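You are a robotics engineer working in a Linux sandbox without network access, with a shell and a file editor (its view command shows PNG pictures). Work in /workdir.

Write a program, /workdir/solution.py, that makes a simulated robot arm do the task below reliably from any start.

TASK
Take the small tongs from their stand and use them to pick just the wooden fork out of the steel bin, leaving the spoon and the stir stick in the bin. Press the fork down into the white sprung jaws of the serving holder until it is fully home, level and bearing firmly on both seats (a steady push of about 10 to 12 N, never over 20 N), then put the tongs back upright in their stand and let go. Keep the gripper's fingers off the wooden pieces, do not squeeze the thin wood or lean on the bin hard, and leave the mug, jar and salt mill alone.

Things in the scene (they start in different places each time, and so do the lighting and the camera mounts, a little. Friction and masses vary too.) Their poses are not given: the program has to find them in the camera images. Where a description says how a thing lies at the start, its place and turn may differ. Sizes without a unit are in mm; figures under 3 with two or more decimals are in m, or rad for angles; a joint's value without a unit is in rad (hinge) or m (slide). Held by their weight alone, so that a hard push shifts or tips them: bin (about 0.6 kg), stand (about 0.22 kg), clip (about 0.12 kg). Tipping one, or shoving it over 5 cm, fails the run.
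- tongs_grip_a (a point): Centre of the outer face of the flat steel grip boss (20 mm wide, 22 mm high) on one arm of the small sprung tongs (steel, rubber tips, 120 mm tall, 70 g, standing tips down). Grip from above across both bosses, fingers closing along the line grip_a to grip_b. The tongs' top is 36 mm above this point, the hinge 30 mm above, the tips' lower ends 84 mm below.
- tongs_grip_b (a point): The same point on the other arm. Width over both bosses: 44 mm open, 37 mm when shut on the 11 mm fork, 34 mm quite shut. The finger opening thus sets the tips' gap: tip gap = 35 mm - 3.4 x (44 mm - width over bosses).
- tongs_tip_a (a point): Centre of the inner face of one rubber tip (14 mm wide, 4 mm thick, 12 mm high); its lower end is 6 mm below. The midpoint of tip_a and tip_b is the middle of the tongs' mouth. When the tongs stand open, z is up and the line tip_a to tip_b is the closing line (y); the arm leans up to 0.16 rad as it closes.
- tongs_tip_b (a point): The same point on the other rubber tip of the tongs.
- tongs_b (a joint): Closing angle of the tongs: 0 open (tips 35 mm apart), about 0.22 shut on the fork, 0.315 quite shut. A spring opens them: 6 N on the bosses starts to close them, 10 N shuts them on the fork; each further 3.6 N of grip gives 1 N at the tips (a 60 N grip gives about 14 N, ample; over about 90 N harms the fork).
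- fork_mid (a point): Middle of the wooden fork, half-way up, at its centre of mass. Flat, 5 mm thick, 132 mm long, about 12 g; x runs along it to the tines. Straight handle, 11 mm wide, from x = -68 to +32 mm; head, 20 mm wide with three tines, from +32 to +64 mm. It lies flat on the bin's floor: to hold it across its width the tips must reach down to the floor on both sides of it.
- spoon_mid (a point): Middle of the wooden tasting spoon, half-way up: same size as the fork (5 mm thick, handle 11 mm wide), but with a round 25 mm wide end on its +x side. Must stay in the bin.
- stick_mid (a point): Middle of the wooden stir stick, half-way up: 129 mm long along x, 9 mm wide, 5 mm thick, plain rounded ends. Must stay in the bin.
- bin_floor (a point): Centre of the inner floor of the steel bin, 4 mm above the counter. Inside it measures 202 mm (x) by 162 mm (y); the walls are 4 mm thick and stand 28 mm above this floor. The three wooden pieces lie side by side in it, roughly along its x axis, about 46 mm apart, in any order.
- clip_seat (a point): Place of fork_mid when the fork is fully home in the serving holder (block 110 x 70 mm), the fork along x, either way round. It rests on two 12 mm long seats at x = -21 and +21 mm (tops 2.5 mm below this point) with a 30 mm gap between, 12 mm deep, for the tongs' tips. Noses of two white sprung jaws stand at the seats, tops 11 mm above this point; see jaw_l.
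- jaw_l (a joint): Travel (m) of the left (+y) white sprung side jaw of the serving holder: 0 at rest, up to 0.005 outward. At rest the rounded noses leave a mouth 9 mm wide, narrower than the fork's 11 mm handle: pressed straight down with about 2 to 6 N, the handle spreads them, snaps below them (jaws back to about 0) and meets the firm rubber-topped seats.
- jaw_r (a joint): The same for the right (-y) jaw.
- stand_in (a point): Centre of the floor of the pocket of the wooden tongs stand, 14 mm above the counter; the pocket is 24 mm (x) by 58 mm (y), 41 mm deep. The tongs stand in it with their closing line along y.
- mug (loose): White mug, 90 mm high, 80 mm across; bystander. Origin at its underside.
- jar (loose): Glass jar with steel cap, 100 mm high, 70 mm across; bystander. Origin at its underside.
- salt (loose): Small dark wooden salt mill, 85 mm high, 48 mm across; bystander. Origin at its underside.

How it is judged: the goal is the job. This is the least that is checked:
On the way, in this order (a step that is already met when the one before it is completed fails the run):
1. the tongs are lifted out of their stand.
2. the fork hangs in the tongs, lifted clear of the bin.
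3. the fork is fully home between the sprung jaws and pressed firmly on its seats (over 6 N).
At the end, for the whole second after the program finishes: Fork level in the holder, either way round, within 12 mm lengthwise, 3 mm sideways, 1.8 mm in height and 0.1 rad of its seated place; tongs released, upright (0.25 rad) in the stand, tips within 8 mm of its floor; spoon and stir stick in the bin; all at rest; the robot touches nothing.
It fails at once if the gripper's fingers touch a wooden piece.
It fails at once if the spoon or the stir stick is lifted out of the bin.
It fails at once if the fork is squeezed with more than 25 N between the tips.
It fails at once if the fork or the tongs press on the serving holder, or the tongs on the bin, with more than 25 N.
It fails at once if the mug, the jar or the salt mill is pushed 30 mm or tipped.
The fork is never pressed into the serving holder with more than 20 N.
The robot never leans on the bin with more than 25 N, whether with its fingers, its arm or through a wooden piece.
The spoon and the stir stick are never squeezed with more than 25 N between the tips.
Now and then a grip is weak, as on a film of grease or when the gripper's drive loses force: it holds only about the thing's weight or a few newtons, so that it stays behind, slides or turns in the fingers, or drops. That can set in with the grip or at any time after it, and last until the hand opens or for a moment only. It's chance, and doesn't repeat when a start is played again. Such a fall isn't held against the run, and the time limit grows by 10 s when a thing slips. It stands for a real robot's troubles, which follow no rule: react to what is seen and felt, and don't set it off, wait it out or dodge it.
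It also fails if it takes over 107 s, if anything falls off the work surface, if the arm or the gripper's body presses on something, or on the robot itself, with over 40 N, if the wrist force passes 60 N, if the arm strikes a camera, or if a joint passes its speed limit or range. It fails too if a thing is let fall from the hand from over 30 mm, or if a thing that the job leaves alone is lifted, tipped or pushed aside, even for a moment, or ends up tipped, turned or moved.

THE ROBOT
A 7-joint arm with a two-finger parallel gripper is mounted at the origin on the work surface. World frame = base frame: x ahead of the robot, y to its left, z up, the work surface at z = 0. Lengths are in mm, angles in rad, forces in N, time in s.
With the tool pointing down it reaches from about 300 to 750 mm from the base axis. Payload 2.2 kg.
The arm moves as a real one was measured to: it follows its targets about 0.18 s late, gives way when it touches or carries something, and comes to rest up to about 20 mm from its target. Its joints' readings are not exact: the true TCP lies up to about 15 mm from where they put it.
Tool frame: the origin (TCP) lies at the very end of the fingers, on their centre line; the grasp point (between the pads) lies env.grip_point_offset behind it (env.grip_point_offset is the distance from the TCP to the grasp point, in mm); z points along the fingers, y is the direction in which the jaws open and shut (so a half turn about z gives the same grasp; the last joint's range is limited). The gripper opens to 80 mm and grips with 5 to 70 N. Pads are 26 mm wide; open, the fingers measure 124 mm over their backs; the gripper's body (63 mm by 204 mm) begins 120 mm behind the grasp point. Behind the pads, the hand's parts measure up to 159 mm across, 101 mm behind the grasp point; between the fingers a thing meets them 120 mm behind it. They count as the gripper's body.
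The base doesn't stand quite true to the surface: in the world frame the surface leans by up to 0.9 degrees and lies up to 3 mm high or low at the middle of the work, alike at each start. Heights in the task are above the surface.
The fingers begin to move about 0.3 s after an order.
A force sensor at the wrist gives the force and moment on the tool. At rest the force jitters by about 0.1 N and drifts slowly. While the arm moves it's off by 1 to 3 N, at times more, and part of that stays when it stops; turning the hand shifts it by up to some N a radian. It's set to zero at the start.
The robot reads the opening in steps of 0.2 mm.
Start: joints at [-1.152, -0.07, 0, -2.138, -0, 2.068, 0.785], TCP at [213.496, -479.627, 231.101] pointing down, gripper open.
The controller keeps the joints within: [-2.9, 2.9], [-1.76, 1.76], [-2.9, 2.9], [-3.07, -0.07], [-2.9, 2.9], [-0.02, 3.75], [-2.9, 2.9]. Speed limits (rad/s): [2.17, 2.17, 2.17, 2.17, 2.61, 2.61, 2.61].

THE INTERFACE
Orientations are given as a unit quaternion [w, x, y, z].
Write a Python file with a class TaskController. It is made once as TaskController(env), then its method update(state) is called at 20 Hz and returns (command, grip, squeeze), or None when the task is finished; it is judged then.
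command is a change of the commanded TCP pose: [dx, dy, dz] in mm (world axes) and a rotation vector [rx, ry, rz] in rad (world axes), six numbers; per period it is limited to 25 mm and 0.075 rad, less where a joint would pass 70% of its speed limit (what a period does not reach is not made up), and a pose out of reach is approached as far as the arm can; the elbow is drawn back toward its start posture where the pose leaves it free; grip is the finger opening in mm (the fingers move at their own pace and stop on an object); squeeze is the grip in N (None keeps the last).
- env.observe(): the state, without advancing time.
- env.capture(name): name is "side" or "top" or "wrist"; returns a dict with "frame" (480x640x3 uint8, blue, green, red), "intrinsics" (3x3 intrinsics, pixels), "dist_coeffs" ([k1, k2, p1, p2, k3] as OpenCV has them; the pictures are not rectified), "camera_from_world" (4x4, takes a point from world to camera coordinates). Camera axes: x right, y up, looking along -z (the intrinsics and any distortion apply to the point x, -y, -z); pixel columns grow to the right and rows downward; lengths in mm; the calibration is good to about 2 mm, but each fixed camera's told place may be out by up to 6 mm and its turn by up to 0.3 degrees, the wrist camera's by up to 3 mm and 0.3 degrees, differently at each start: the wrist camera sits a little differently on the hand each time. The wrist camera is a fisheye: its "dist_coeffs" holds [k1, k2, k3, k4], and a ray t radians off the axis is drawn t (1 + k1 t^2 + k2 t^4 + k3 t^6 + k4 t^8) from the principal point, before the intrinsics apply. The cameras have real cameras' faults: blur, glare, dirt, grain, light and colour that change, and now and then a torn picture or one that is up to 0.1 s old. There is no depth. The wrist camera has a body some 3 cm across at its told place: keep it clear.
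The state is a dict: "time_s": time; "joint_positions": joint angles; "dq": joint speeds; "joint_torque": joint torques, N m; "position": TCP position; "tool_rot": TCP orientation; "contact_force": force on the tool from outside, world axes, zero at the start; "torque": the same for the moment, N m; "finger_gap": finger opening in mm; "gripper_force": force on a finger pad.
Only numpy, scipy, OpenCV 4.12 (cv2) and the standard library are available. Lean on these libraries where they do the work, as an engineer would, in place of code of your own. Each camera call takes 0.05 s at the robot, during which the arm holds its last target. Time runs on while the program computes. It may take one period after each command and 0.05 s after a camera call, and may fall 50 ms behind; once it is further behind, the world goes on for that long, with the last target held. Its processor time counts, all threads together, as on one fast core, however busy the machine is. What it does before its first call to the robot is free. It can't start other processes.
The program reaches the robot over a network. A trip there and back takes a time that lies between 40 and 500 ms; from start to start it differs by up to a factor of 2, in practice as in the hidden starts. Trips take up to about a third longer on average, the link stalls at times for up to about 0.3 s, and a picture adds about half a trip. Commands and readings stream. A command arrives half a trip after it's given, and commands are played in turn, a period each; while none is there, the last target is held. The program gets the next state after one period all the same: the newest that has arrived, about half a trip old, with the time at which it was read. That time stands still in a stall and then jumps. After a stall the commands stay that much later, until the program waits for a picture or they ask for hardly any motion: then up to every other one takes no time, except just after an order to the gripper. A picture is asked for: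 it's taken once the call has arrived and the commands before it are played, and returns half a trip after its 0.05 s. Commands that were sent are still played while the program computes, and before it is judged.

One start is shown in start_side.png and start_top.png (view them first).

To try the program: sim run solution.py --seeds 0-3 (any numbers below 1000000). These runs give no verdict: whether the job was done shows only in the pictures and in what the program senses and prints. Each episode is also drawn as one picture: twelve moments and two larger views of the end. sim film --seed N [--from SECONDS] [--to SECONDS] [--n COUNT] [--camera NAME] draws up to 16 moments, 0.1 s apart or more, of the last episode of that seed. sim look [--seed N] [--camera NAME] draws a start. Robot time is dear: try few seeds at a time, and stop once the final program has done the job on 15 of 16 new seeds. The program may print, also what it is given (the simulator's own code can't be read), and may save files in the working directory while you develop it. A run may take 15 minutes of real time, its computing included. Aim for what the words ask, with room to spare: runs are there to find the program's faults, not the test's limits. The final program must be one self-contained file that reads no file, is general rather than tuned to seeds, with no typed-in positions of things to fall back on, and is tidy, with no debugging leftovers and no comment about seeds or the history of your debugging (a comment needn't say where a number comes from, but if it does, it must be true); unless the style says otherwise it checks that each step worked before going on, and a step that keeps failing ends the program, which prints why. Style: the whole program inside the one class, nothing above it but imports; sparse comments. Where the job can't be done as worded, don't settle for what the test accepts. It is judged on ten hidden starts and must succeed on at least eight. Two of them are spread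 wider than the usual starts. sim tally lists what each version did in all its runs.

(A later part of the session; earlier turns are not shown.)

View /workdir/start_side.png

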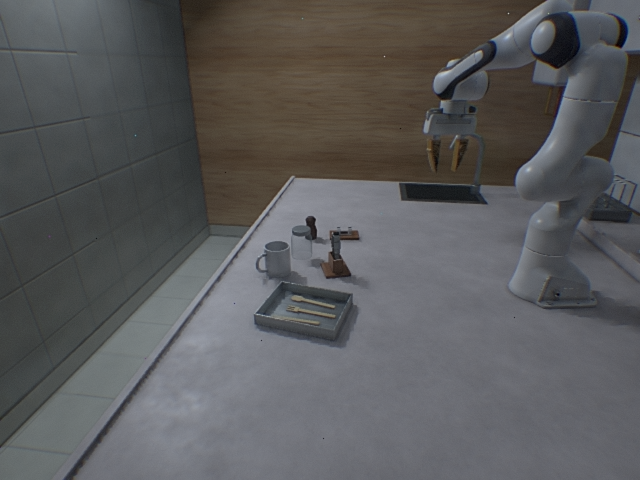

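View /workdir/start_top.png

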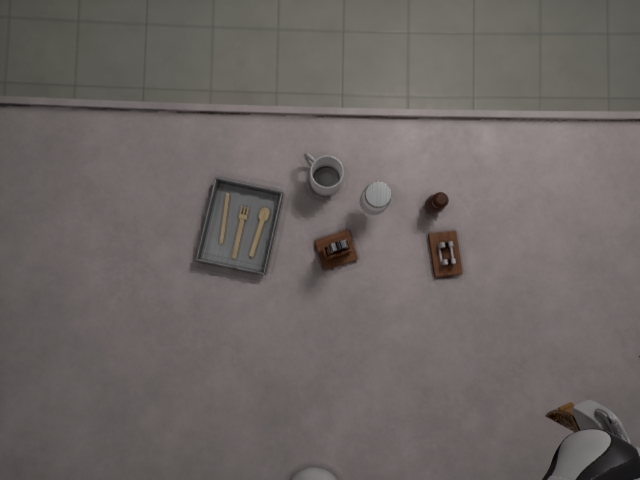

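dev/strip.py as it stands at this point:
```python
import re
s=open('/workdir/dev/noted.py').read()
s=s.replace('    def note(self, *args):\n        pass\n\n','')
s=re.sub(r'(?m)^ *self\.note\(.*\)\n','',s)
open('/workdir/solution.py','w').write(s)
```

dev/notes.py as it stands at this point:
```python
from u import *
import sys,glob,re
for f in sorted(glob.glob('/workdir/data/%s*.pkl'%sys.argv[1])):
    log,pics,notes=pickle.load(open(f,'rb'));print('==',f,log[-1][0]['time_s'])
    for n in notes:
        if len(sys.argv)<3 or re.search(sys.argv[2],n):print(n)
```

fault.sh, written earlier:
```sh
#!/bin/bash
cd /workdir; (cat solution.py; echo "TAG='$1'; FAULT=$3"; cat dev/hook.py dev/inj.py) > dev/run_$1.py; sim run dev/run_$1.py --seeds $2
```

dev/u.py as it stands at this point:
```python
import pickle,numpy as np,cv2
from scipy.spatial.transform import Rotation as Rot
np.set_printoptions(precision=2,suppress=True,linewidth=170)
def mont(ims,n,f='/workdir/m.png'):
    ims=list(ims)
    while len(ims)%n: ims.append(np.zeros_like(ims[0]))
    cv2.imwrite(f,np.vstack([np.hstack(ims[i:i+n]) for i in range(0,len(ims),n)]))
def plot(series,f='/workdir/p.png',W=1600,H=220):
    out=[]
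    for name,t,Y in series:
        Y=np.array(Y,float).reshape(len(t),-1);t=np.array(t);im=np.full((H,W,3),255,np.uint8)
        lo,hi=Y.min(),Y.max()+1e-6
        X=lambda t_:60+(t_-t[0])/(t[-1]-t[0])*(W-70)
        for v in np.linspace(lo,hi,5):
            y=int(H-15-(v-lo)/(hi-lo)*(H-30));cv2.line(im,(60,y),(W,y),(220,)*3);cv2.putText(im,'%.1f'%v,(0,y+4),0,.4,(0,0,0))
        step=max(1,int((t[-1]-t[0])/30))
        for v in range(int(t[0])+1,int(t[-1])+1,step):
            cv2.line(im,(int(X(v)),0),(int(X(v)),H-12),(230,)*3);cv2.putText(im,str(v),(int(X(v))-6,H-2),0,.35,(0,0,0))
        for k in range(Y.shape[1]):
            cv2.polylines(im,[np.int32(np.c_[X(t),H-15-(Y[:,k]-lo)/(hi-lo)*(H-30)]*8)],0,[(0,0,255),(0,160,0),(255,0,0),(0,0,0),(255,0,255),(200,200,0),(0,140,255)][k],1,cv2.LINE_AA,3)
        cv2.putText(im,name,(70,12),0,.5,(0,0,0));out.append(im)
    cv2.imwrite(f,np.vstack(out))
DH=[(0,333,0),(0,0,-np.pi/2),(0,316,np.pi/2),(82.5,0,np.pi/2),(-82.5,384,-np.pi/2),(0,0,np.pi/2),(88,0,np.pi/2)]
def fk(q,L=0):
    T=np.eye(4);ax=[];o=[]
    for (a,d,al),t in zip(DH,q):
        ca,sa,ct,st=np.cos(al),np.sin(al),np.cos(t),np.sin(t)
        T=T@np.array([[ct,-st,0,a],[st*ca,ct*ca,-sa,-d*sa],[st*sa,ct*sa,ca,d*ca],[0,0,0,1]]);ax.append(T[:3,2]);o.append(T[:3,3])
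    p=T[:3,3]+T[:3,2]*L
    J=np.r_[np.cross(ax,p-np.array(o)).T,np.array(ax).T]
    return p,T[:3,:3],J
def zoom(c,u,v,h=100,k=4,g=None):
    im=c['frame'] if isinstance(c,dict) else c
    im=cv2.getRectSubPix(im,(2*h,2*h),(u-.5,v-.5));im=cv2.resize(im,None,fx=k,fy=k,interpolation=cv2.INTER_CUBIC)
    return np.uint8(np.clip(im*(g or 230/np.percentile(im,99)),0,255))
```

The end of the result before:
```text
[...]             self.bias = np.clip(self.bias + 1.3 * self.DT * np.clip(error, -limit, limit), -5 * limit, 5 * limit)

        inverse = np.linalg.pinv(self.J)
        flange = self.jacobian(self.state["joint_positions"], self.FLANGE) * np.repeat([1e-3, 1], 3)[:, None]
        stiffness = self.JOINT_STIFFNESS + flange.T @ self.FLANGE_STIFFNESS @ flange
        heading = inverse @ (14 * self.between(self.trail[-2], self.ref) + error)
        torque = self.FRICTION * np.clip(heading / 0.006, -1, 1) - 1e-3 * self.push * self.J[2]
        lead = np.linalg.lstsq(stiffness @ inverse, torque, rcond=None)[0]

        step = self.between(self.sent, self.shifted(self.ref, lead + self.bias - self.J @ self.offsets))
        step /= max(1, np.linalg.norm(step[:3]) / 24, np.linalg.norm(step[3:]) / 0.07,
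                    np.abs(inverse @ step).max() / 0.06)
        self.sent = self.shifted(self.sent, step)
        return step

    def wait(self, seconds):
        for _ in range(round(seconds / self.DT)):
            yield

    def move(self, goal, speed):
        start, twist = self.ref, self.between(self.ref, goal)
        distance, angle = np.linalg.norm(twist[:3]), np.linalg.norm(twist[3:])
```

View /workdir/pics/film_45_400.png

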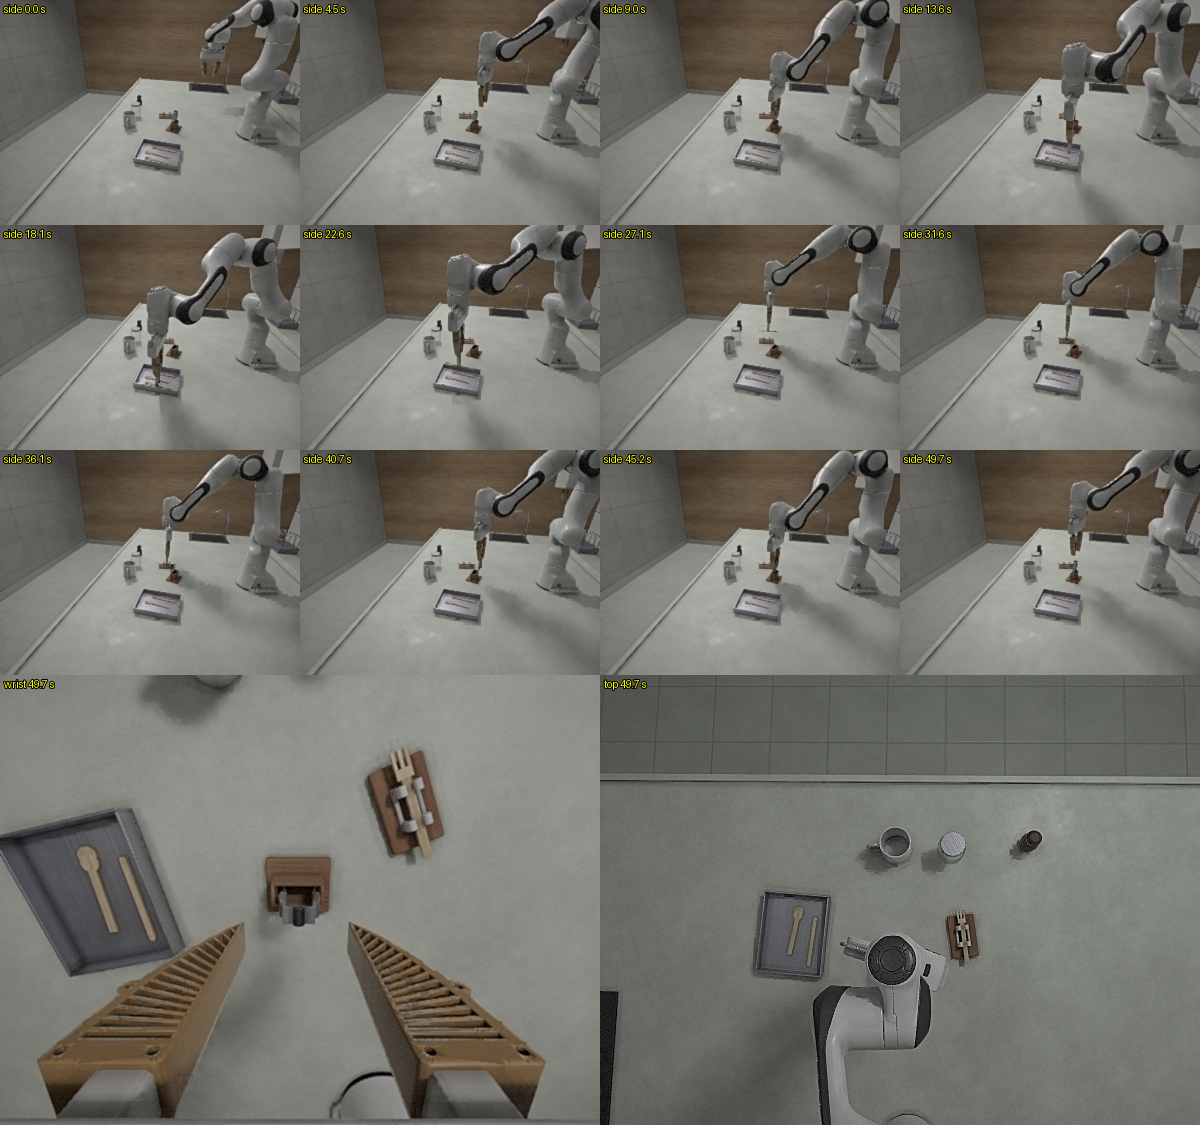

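```bash
cd /workdir && python3 dev/strip.py; md5sum solution.py; sim run solution.py --seeds 1000-1007
```

```text
d0dff21a93c8308c3b2a1a7db44e9a22  solution.py
seed 1000: ran (47.68 s, 0.38 s of it while the program computed)
  peaks (forces smoothed over 0.04 s; joint_speed as a share of its limit): {'wrist_N': 10.98, 'joint_speed': 0.31}
  printed:
    Done: fork pressed home with 11.8 N, tongs back in their stand.
seed 1001: ran (46.02 s, 0.44 s of it while the program computed)
  peaks (forces smoothed over 0.04 s; joint_speed as a share of its limit): {'wrist_N': 10.17, 'joint_speed': 0.22}
  printed:
    Done: fork pressed home with 11.1 N, tongs back in their stand.
seed 1002: ran (46.49 s, 0.41 s of it while the program computed)
  peaks (forces smoothed over 0.04 s; joint_speed as a share of its limit): {'wrist_N': 10.55, 'joint_speed': 0.22}
  printed:
    Done: fork pressed home with 11.3 N, tongs back in their stand.
seed 1003: ran (49.43 s, 0.45 s of it while the program computed)
  peaks (forces smoothed over 0.04 s; joint_speed as a share of its limit): {'wrist_N': 11.88, 'joint_speed': 0.29}
  printed:
    Done: fork pressed home with 11.1 N, tongs back in their stand.
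seed 1004: ran (47.44 s, 0.4 s of it while the program computed)
  peaks (forces smoothed over 0.04 s; joint_speed as a share of its limit): {'wrist_N': 10.55, 'joint_speed': 0.24}
  printed:
    Done: fork pressed home with 11.2 N, tongs back in their stand.
seed 1005: ran (51.21 s, 0.47 s of it while the program computed)
  peaks (forces smoothed over 0.04 s; joint_speed as a share of its limit): {'wrist_N': 11.35, 'joint_speed': 0.26}
  printed:
    Done: fork pressed home with 11.1 N, tongs back in their stand.
seed 1006: ran (47.63 s, 0.47 s of it while the program computed)
  peaks (forces smoothed over 0.04 s; joint_speed as a share of its limit): {'wrist_N': 10.7, 'joint_speed': 0.33}
  printed:
    Done: fork pressed home with 11.3 N, tongs back in their stand.
seed 1007: ran (49.49 s, 0.48 s of it while the program computed)
  peaks (forces smoothed over 0.04 s; joint_speed as a share of its limit): {'wrist_N': 10.05, 'joint_speed': 0.28}
  printed:
    Done: fork pressed home with 11.1 N, tongs back in their stand.
seed 1000 drawn, picture: /workdir/pics/film_53_1000.png
seed 1001 drawn, picture: /workdir/pics/film_53_1001.png
seed 1002 drawn, picture: /workdir/pics/film_53_1002.png
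seed 1003 drawn, picture: /workdir/pics/film_53_1003.png
seed 1004 drawn, picture: /workdir/pics/film_53_1004.png
seed 1005 drawn, picture: /workdir/pics/film_53_1005.png
seed 1006 drawn, picture: /workdir/pics/film_53_1006.png
seed 1007 drawn, picture: /workdir/pics/film_53_1007.png
8 run
```

```bash
cd /workdir && cat > dev/ends.py <<'E'
import cv2,sys,glob,os,numpy as np
t=[]
for s in sys.argv[1:]:
    f=max(glob.glob(f'/workdir/pics/film_*_{s}.png'),key=os.path.getmtime)
    im=cv2.imread(f)[-450:,:600].copy()
    cv2.putText(im,s,(480,30),0,0.9,(0,0,255),2); t.append(im)
cv2.imwrite('/workdir/m.png',np.vstack([np.hstack(t[i:i+2]) for i in range(0,len(t),2)]))
E
python3 dev/ends.py 1000 1001 1002 1003 1004 1005 1006 1007
```

View /workdir/m.png

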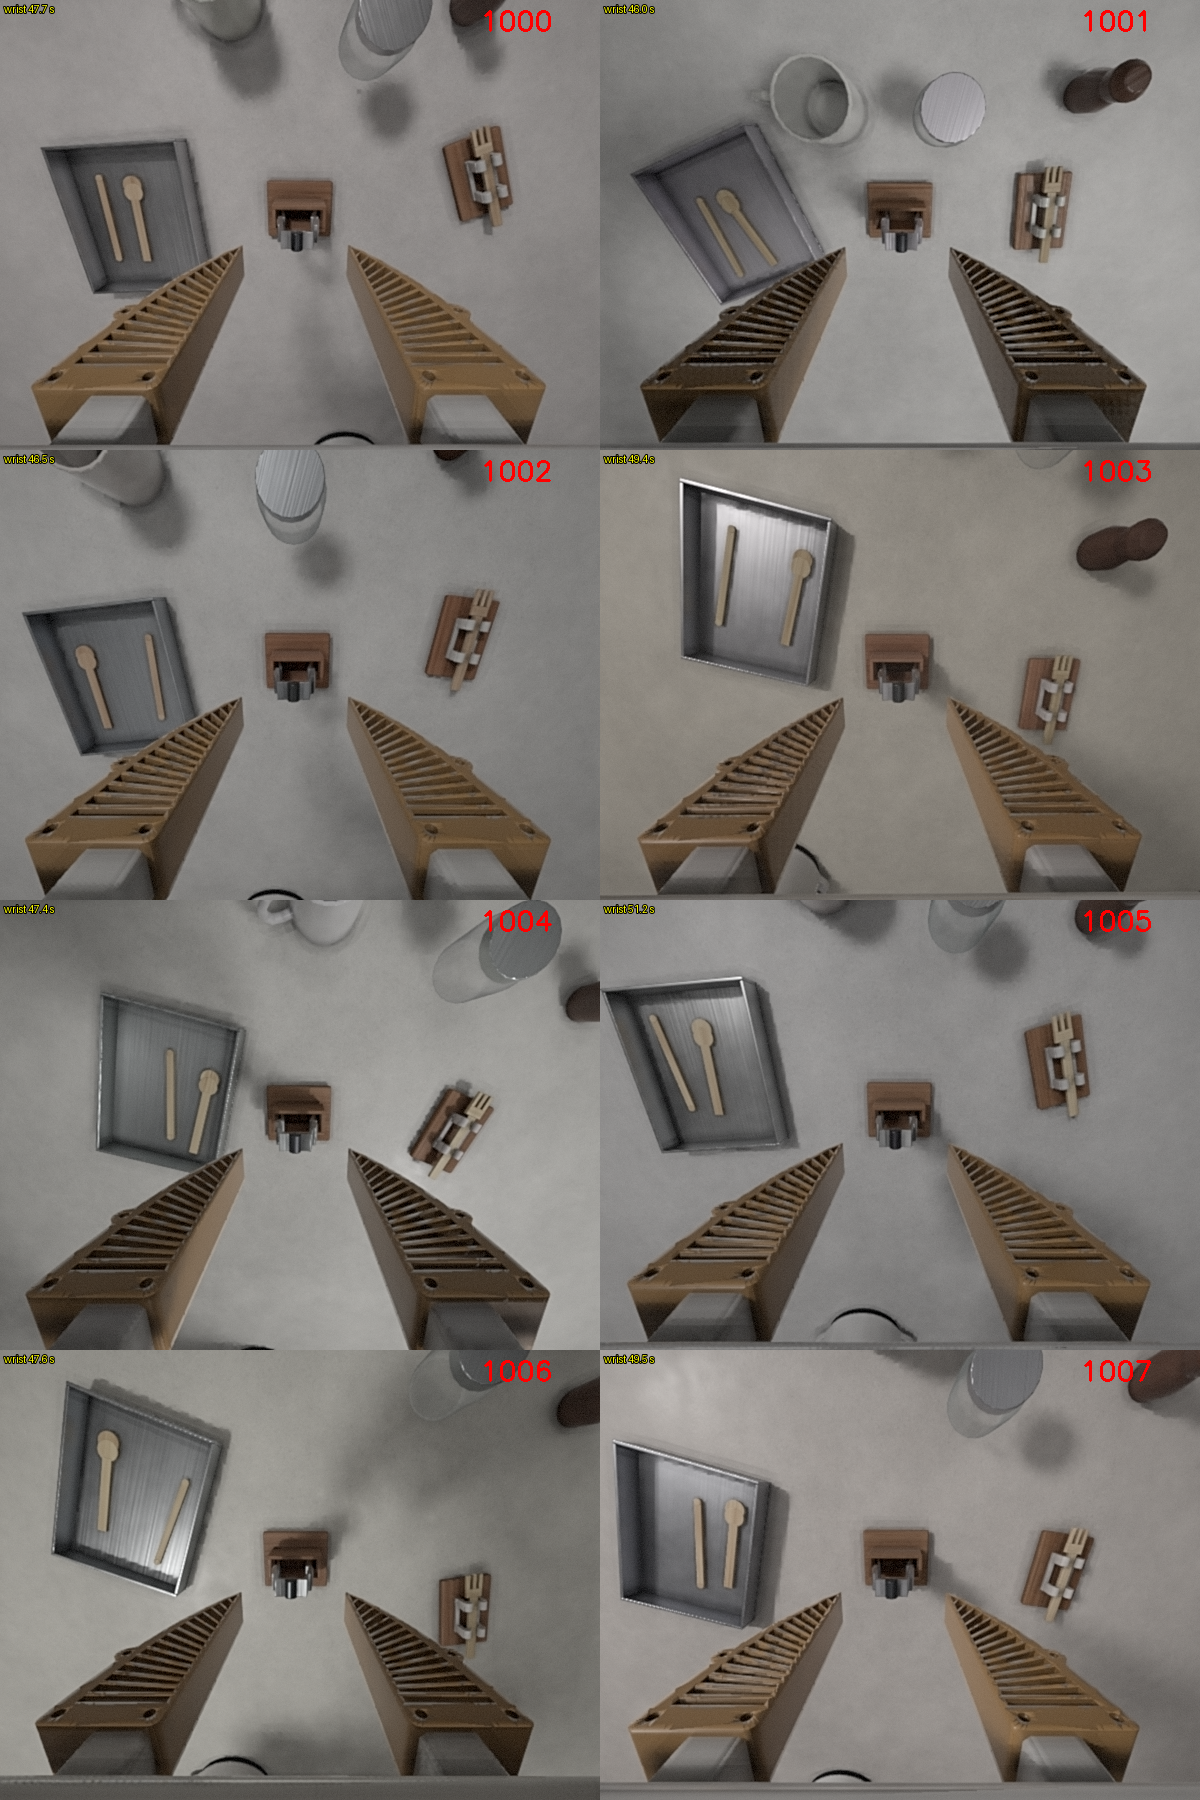

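```bash
cd /workdir && sim run solution.py --seeds 1008-1015 | grep -v drawn; python3 dev/ends.py 1008 1009 1010 1011 1012 1013 1014 1015
```

View /workdir/m.png

```text
seed 1008: ran (48.08 s, 0.43 s of it while the program computed)
  peaks (forces smoothed over 0.04 s; joint_speed as a share of its limit): {'wrist_N': 10.38, 'joint_speed': 0.31}
  printed:
    Done: fork pressed home with 11.4 N, tongs back in their stand.
seed 1009: ran (49.88 s, 0.47 s of it while the program computed)
  peaks (forces smoothed over 0.04 s; joint_speed as a share of its limit): {'wrist_N': 10.33, 'joint_speed': 0.31}
  printed:
    Done: fork pressed home with 11.0 N, tongs back in their stand.
seed 1010: ran (49.5 s, 0.45 s of it while the program computed)
  peaks (forces smoothed over 0.04 s; joint_speed as a share of its limit): {'wrist_N': 10.33, 'joint_speed': 0.25}
  printed:
    Done: fork pressed home with 11.1 N, tongs back in their stand.
seed 1011: ran (46.36 s, 0.42 s of it while the program computed)
  peaks (forces smoothed over 0.04 s; joint_speed as a share of its limit): {'wrist_N': 10.18, 'joint_speed': 0.27}
  printed:
    Done: fork pressed home with 11.2 N, tongs back in their stand.
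seed 1012: ran (44.69 s, 0.4 s of it while the program computed)
  peaks (forces smoothed over 0.04 s; joint_speed as a share of its limit): {'wrist_N': 10.4, 'joint_speed': 0.31}
  printed:
    Done: fork pressed home with 10.9 N, tongs back in their stand.
seed 1013: ran (47.31 s, 0.47 s of it while the program computed)
  peaks (forces smoothed over 0.04 s; joint_speed as a share of its limit): {'wrist_N': 10.4, 'joint_speed': 0.26}
  printed:
    Done: fork pressed home with 11.0 N, tongs back in their stand.
seed 1014: ran (47.45 s, 0.38 s of it while the program computed)
  peaks (forces smoothed over 0.04 s; joint_speed as a share of its limit): {'wrist_N': 10.13, 'joint_speed': 0.29}
  printed:
    Done: fork pressed home with 11.2 N, tongs back in their stand.
seed 1015: ran (49.63 s, 0.53 s of it while the program computed)
  peaks (forces smoothed over 0.04 s; joint_speed as a share of its limit): {'wrist_N': 10.31, 'joint_speed': 0.25}
  printed:
    Done: fork pressed home with 11.3 N, tongs back in their stand.
8 run
```

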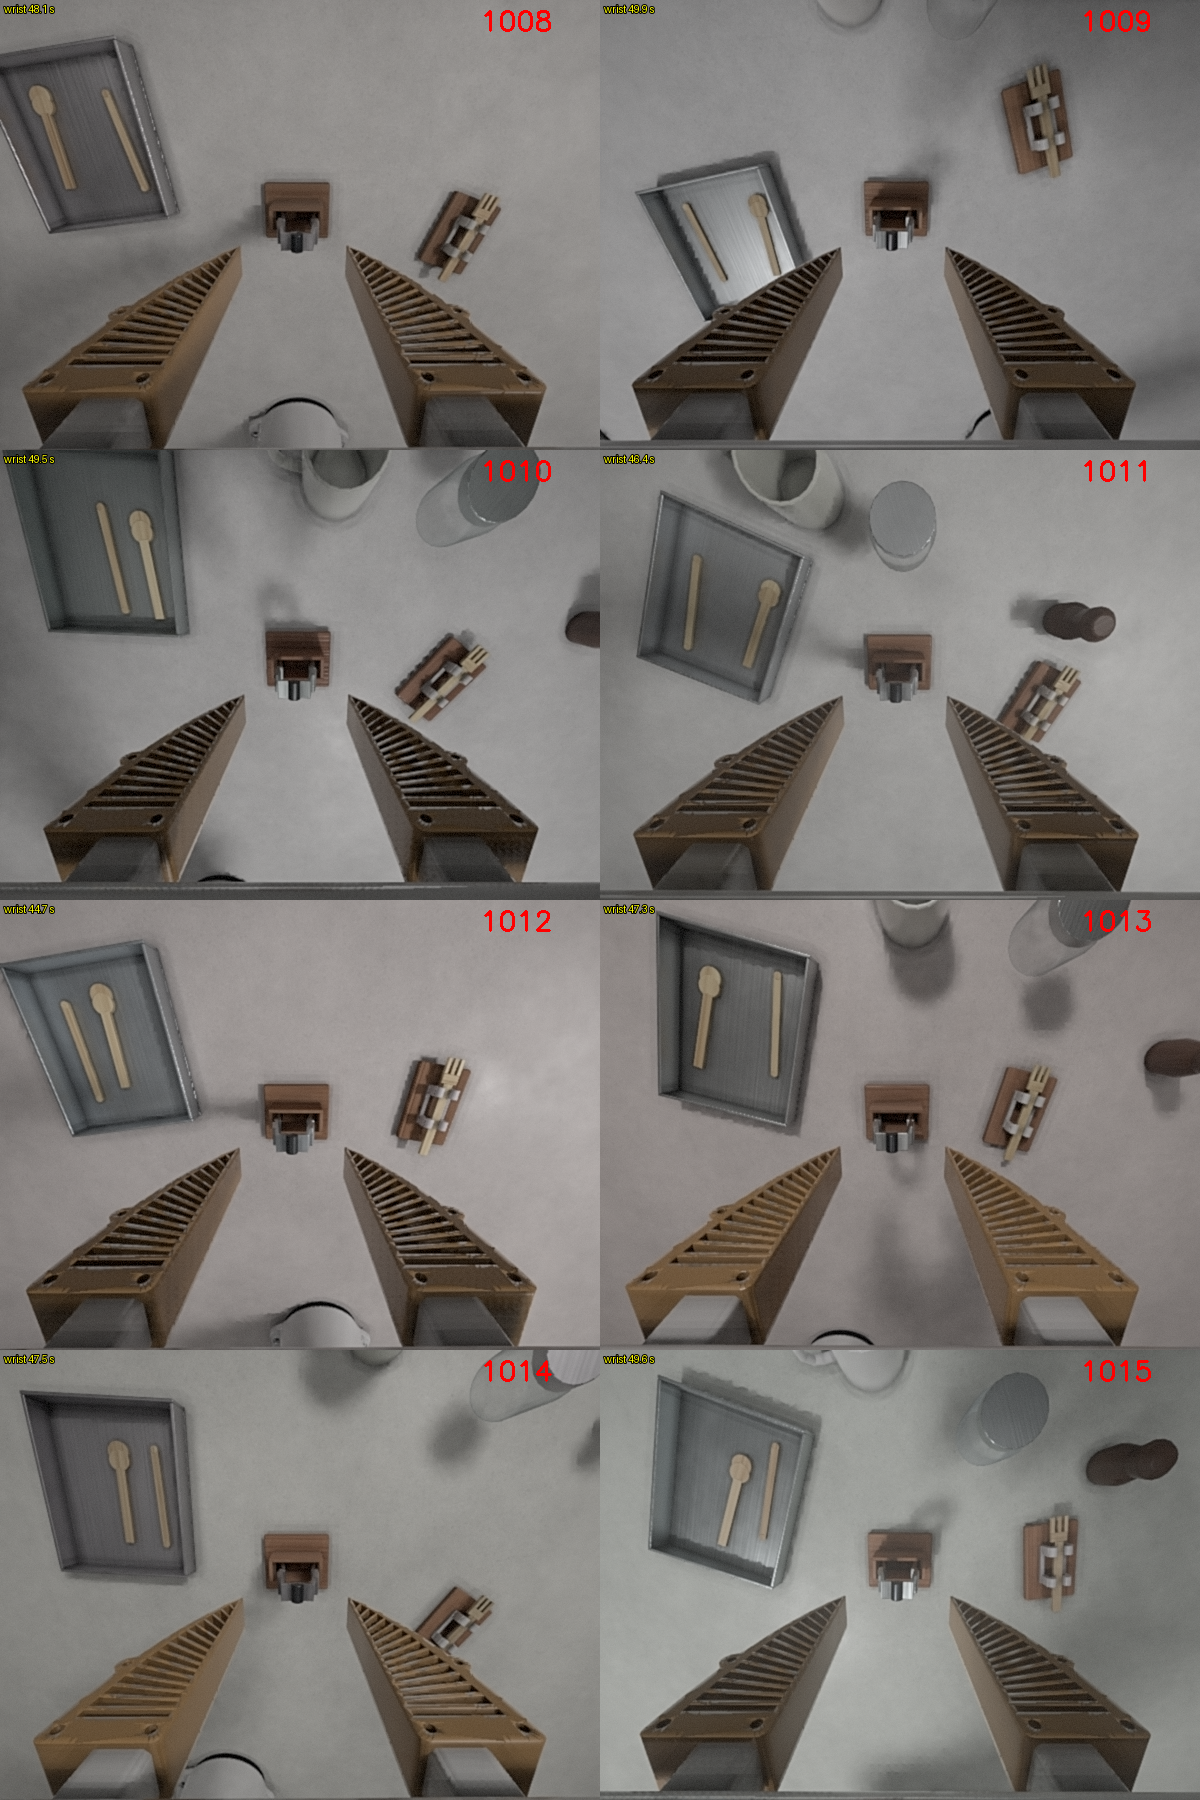

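```bash
cd /workdir && python3 - <<'E'
import cv2,glob,os,numpy as np
t=[]
for s in range(1000,1016):
    im=cv2.imread(max(glob.glob(f'pics/film_*_{s}.png'),key=os.path.getmtime))
    a=im[0:225,0:300]; b=im[450:675,900:1200]
    g=lambda x:(lambda y:y/np.median(y)*128)(cv2.cvtColor(x,cv2.COLOR_BGR2GRAY).astype(np.float32))
    o=np.dstack([g(b),g(b),g(a)]).clip(0,255).astype(np.uint8)[50:200,70:250]
    o=cv2.resize(o,None,fx=2.2,fy=2.2,interpolation=cv2.INTER_CUBIC)
    cv2.putText(o,str(s),(5,22),0,0.7,(0,255,255),2); t.append(o)
cv2.imwrite('m.png',np.vstack([np.hstack(t[i:i+4]) for i in range(0,16,4)]))
E
sim tally; md5sum solution.py; grep -n -i -E 'seed|note\(|open\(|debug' solution.py
```

View /workdir/m.png

```text
versions 1-10: 34 runs
version 11, dev/run_g2.py: 1 runs, on seeds 37; peak wrist force 1 N, highest fall 0 mm
version 12, dev/run_g1.py: 1 runs, on seeds 9; peak wrist force 2 N, highest fall 0 mm
version 13, dev/run_g0.py: 1 runs, on seeds 24; peak wrist force 2 N, highest fall 0 mm
version 14, dev/run_g3.py: 1 runs, on seeds 11; peak wrist force 2 N, highest fall 0 mm
version 15, dev/run.py: 1 runs, on seeds 24; peak wrist force 10 N, highest fall 1 mm
version 16, dev/run_g2.py: 1 runs, on seeds 37; peak wrist force 10 N, highest fall 1 mm
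version 17, dev/run_g1.py: 1 runs, on seeds 9; peak wrist force 11 N, highest fall 83 mm
version 18, dev/run_g3.py: 1 runs, on seeds 11; peak wrist force 11 N, highest fall 1 mm
version 19, dev/run_h2.py: 1 runs, on seeds 301; peak wrist force 12 N, highest fall 1 mm
version 20, dev/run_h1.py: 1 runs, on seeds 300; peak wrist force 13 N, highest fall 1 mm
version 21, dev/run.py: 1 runs, on seeds 400; peak wrist force 11 N, highest fall 1 mm
version 22, solution.py as it stands: 16 runs, on seeds 1000-1015; peak wrist force 12 N, highest fall 1 mm
d0dff21a93c8308c3b2a1a7db44e9a22  solution.py
```

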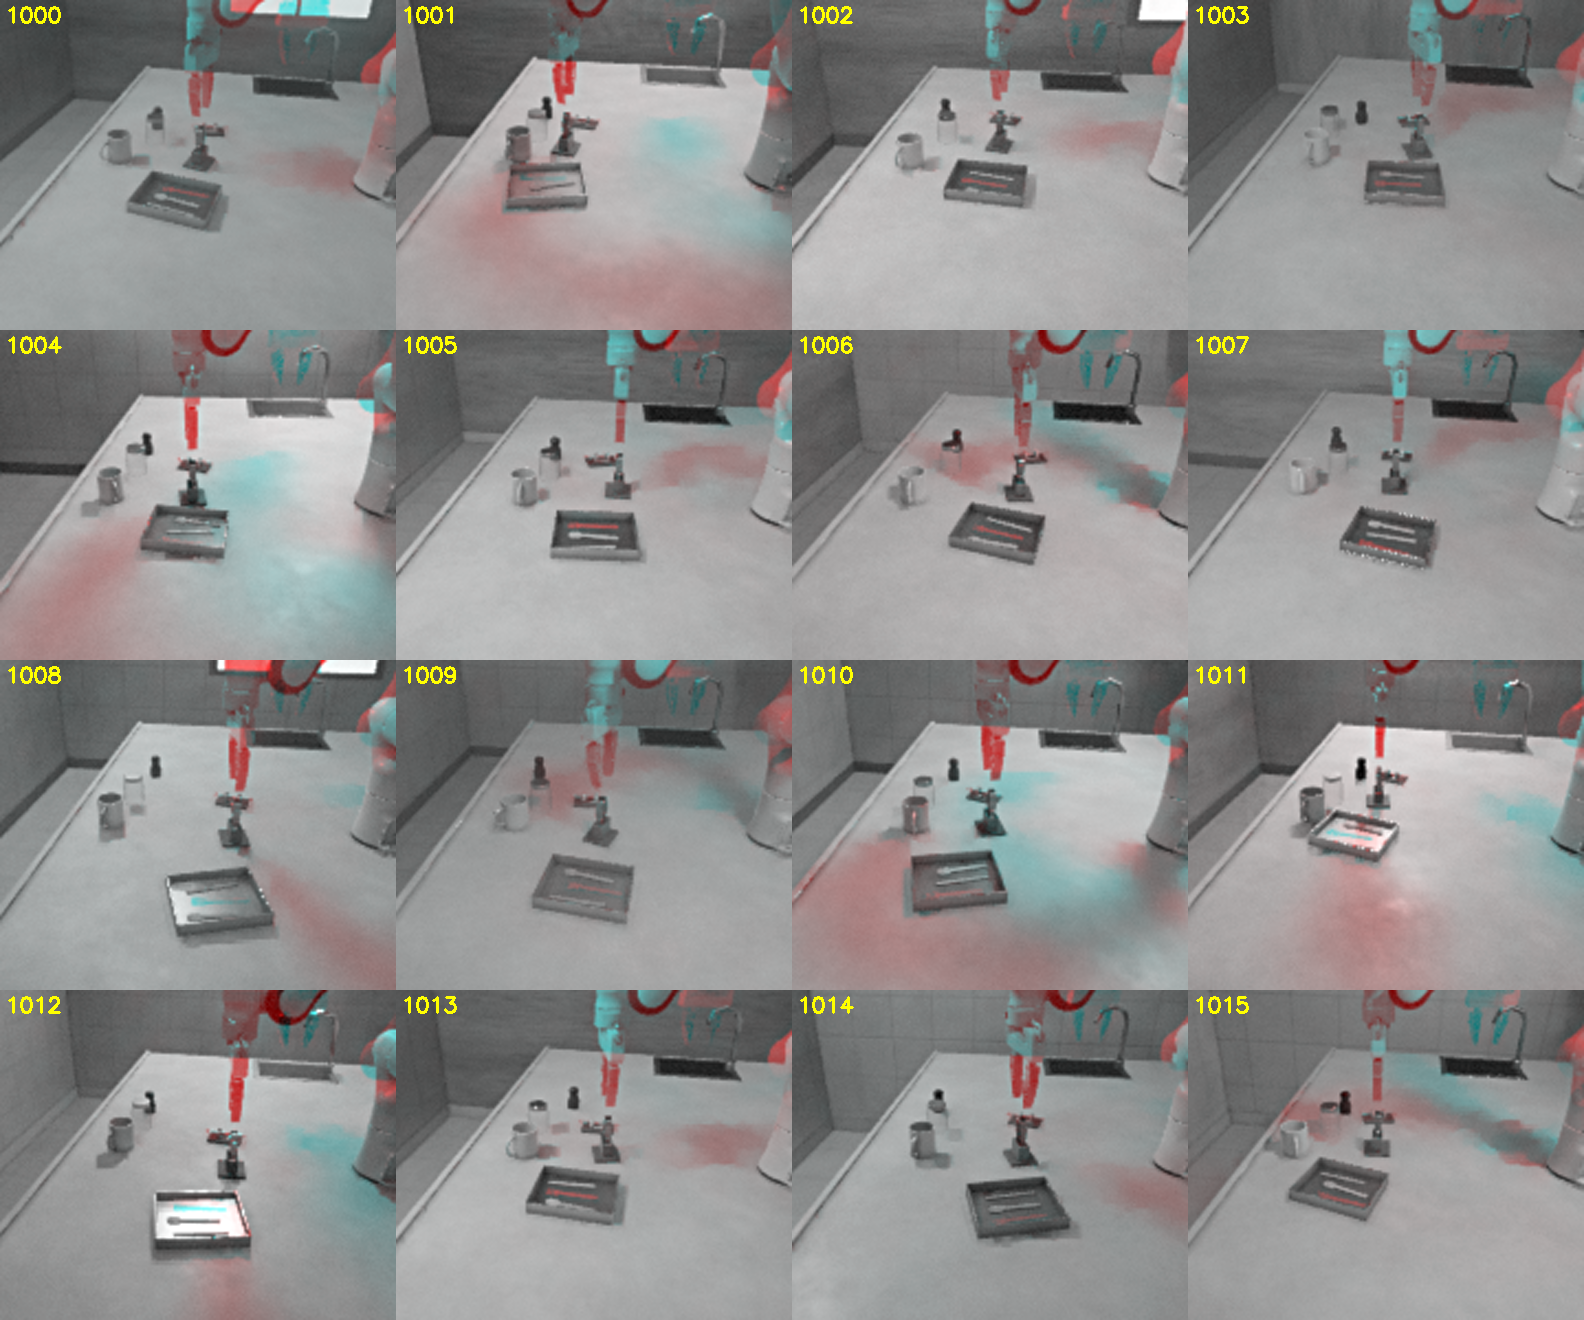

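```bash
cd /workdir && grep -n -E "^(TAG|FAULT)" dev/run_g1.py; cat dev/fault.sh; cd dev; python3 notes.py g1_ '.' | tail -30
```

```text
904:TAG='g1'; FAULT=('seat_fork',2.0,None,('sq',5))
#!/bin/bash
cd /workdir; (cat dev/noted.py; echo "TAG='$1'; FAULT=$3"; cat dev/hook.py dev/inj.py) > dev/run_$1.py; sim run dev/run_$1.py --seeds $2
 50.9 #15 spot [0. 0.] 0.42
 50.9 #15 spots [-1.5  0. ] [0. 0.]
 50.9 #15 tongs [ 0.11 -0.41 -1.3 ] [-1.02  0.59]
 50.9 #15 carried [-0.13  1.07 66.82] 360.03 0.93
 52.9 #16 search holder [ 609.   -272.      0.      0.27] 0.77
 52.9 #16 share 1.00
 52.9 #16 offsets [  0.5    3.2   -9.33   0.59  16.96 -10.55  -9.64] [ 608.95 -272.43    0.12    0.31]
 52.9 #16 spot [0. 0.] 0.30
 52.9 #16 spot [0. 0.] 0.40
 52.9 #16 spots [0. 0.] [0. 0.]
 52.9 #16 tongs [ 0.11 -0.41 -1.3 ] [-1.02  0.59]
 54.4 #17 locate holder [ 609.15 -271.52   -0.07    0.31] 1.00 [ 0.2   0.91 -0.19  0.  ]
 54.4 #17 offsets [  0.34   1.64  -7.35  -1.84  21.62 -11.17 -10.82] [ 609.21 -268.5    -0.24    0.31]
 54.4 #17 spot [0. 0.] 0.31
 54.4 #17 spot [0. 0.] 0.37
 54.4 #17 spots [0. 0.] [0. 0.]
 54.4 #17 tongs [ 0.11 -0.41 -1.3 ] [-1.02  0.59]
 58.4 #17 noses 24.02
 61.4 #17 seat 23.48
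 64.1 #18 seated [ 0.9   0.3  24.14] 0.98
 66.4 #19 locate stand [585.88 -94.61  -1.23  -0.18] 1.00 [ 0.22 -0.52 -1.01 -0.  ]
 66.4 #19 offsets [ -0.12   0.65  -8.92  -2.71  20.85 -11.5  -13.  ] [585.42 -96.01  -0.12  -0.18]
 66.4 #19 spot [1. 0.] 0.27
 66.4 #19 spot [0. 0.] 0.38
 66.4 #19 spots [1. 0.] [0. 0.]
 66.4 #19 tongs [ 0.11 -0.44  0.07] [-1.03  0.26]
 70.9 #19 pocket 14.85
 73.6 #20 locate stand [585.21 -95.08  -0.61  -0.18] 0.99 [-0.21  0.93 -0.49  0.  ]
 73.6 #20 offsets [  0.7    1.09  -9.08  -2.89  20.08 -11.5  -15.3 ] [585.1  -94.93  -0.52  -0.17]
 73.6 #20 spot [ 0. -2.] 0.34
```

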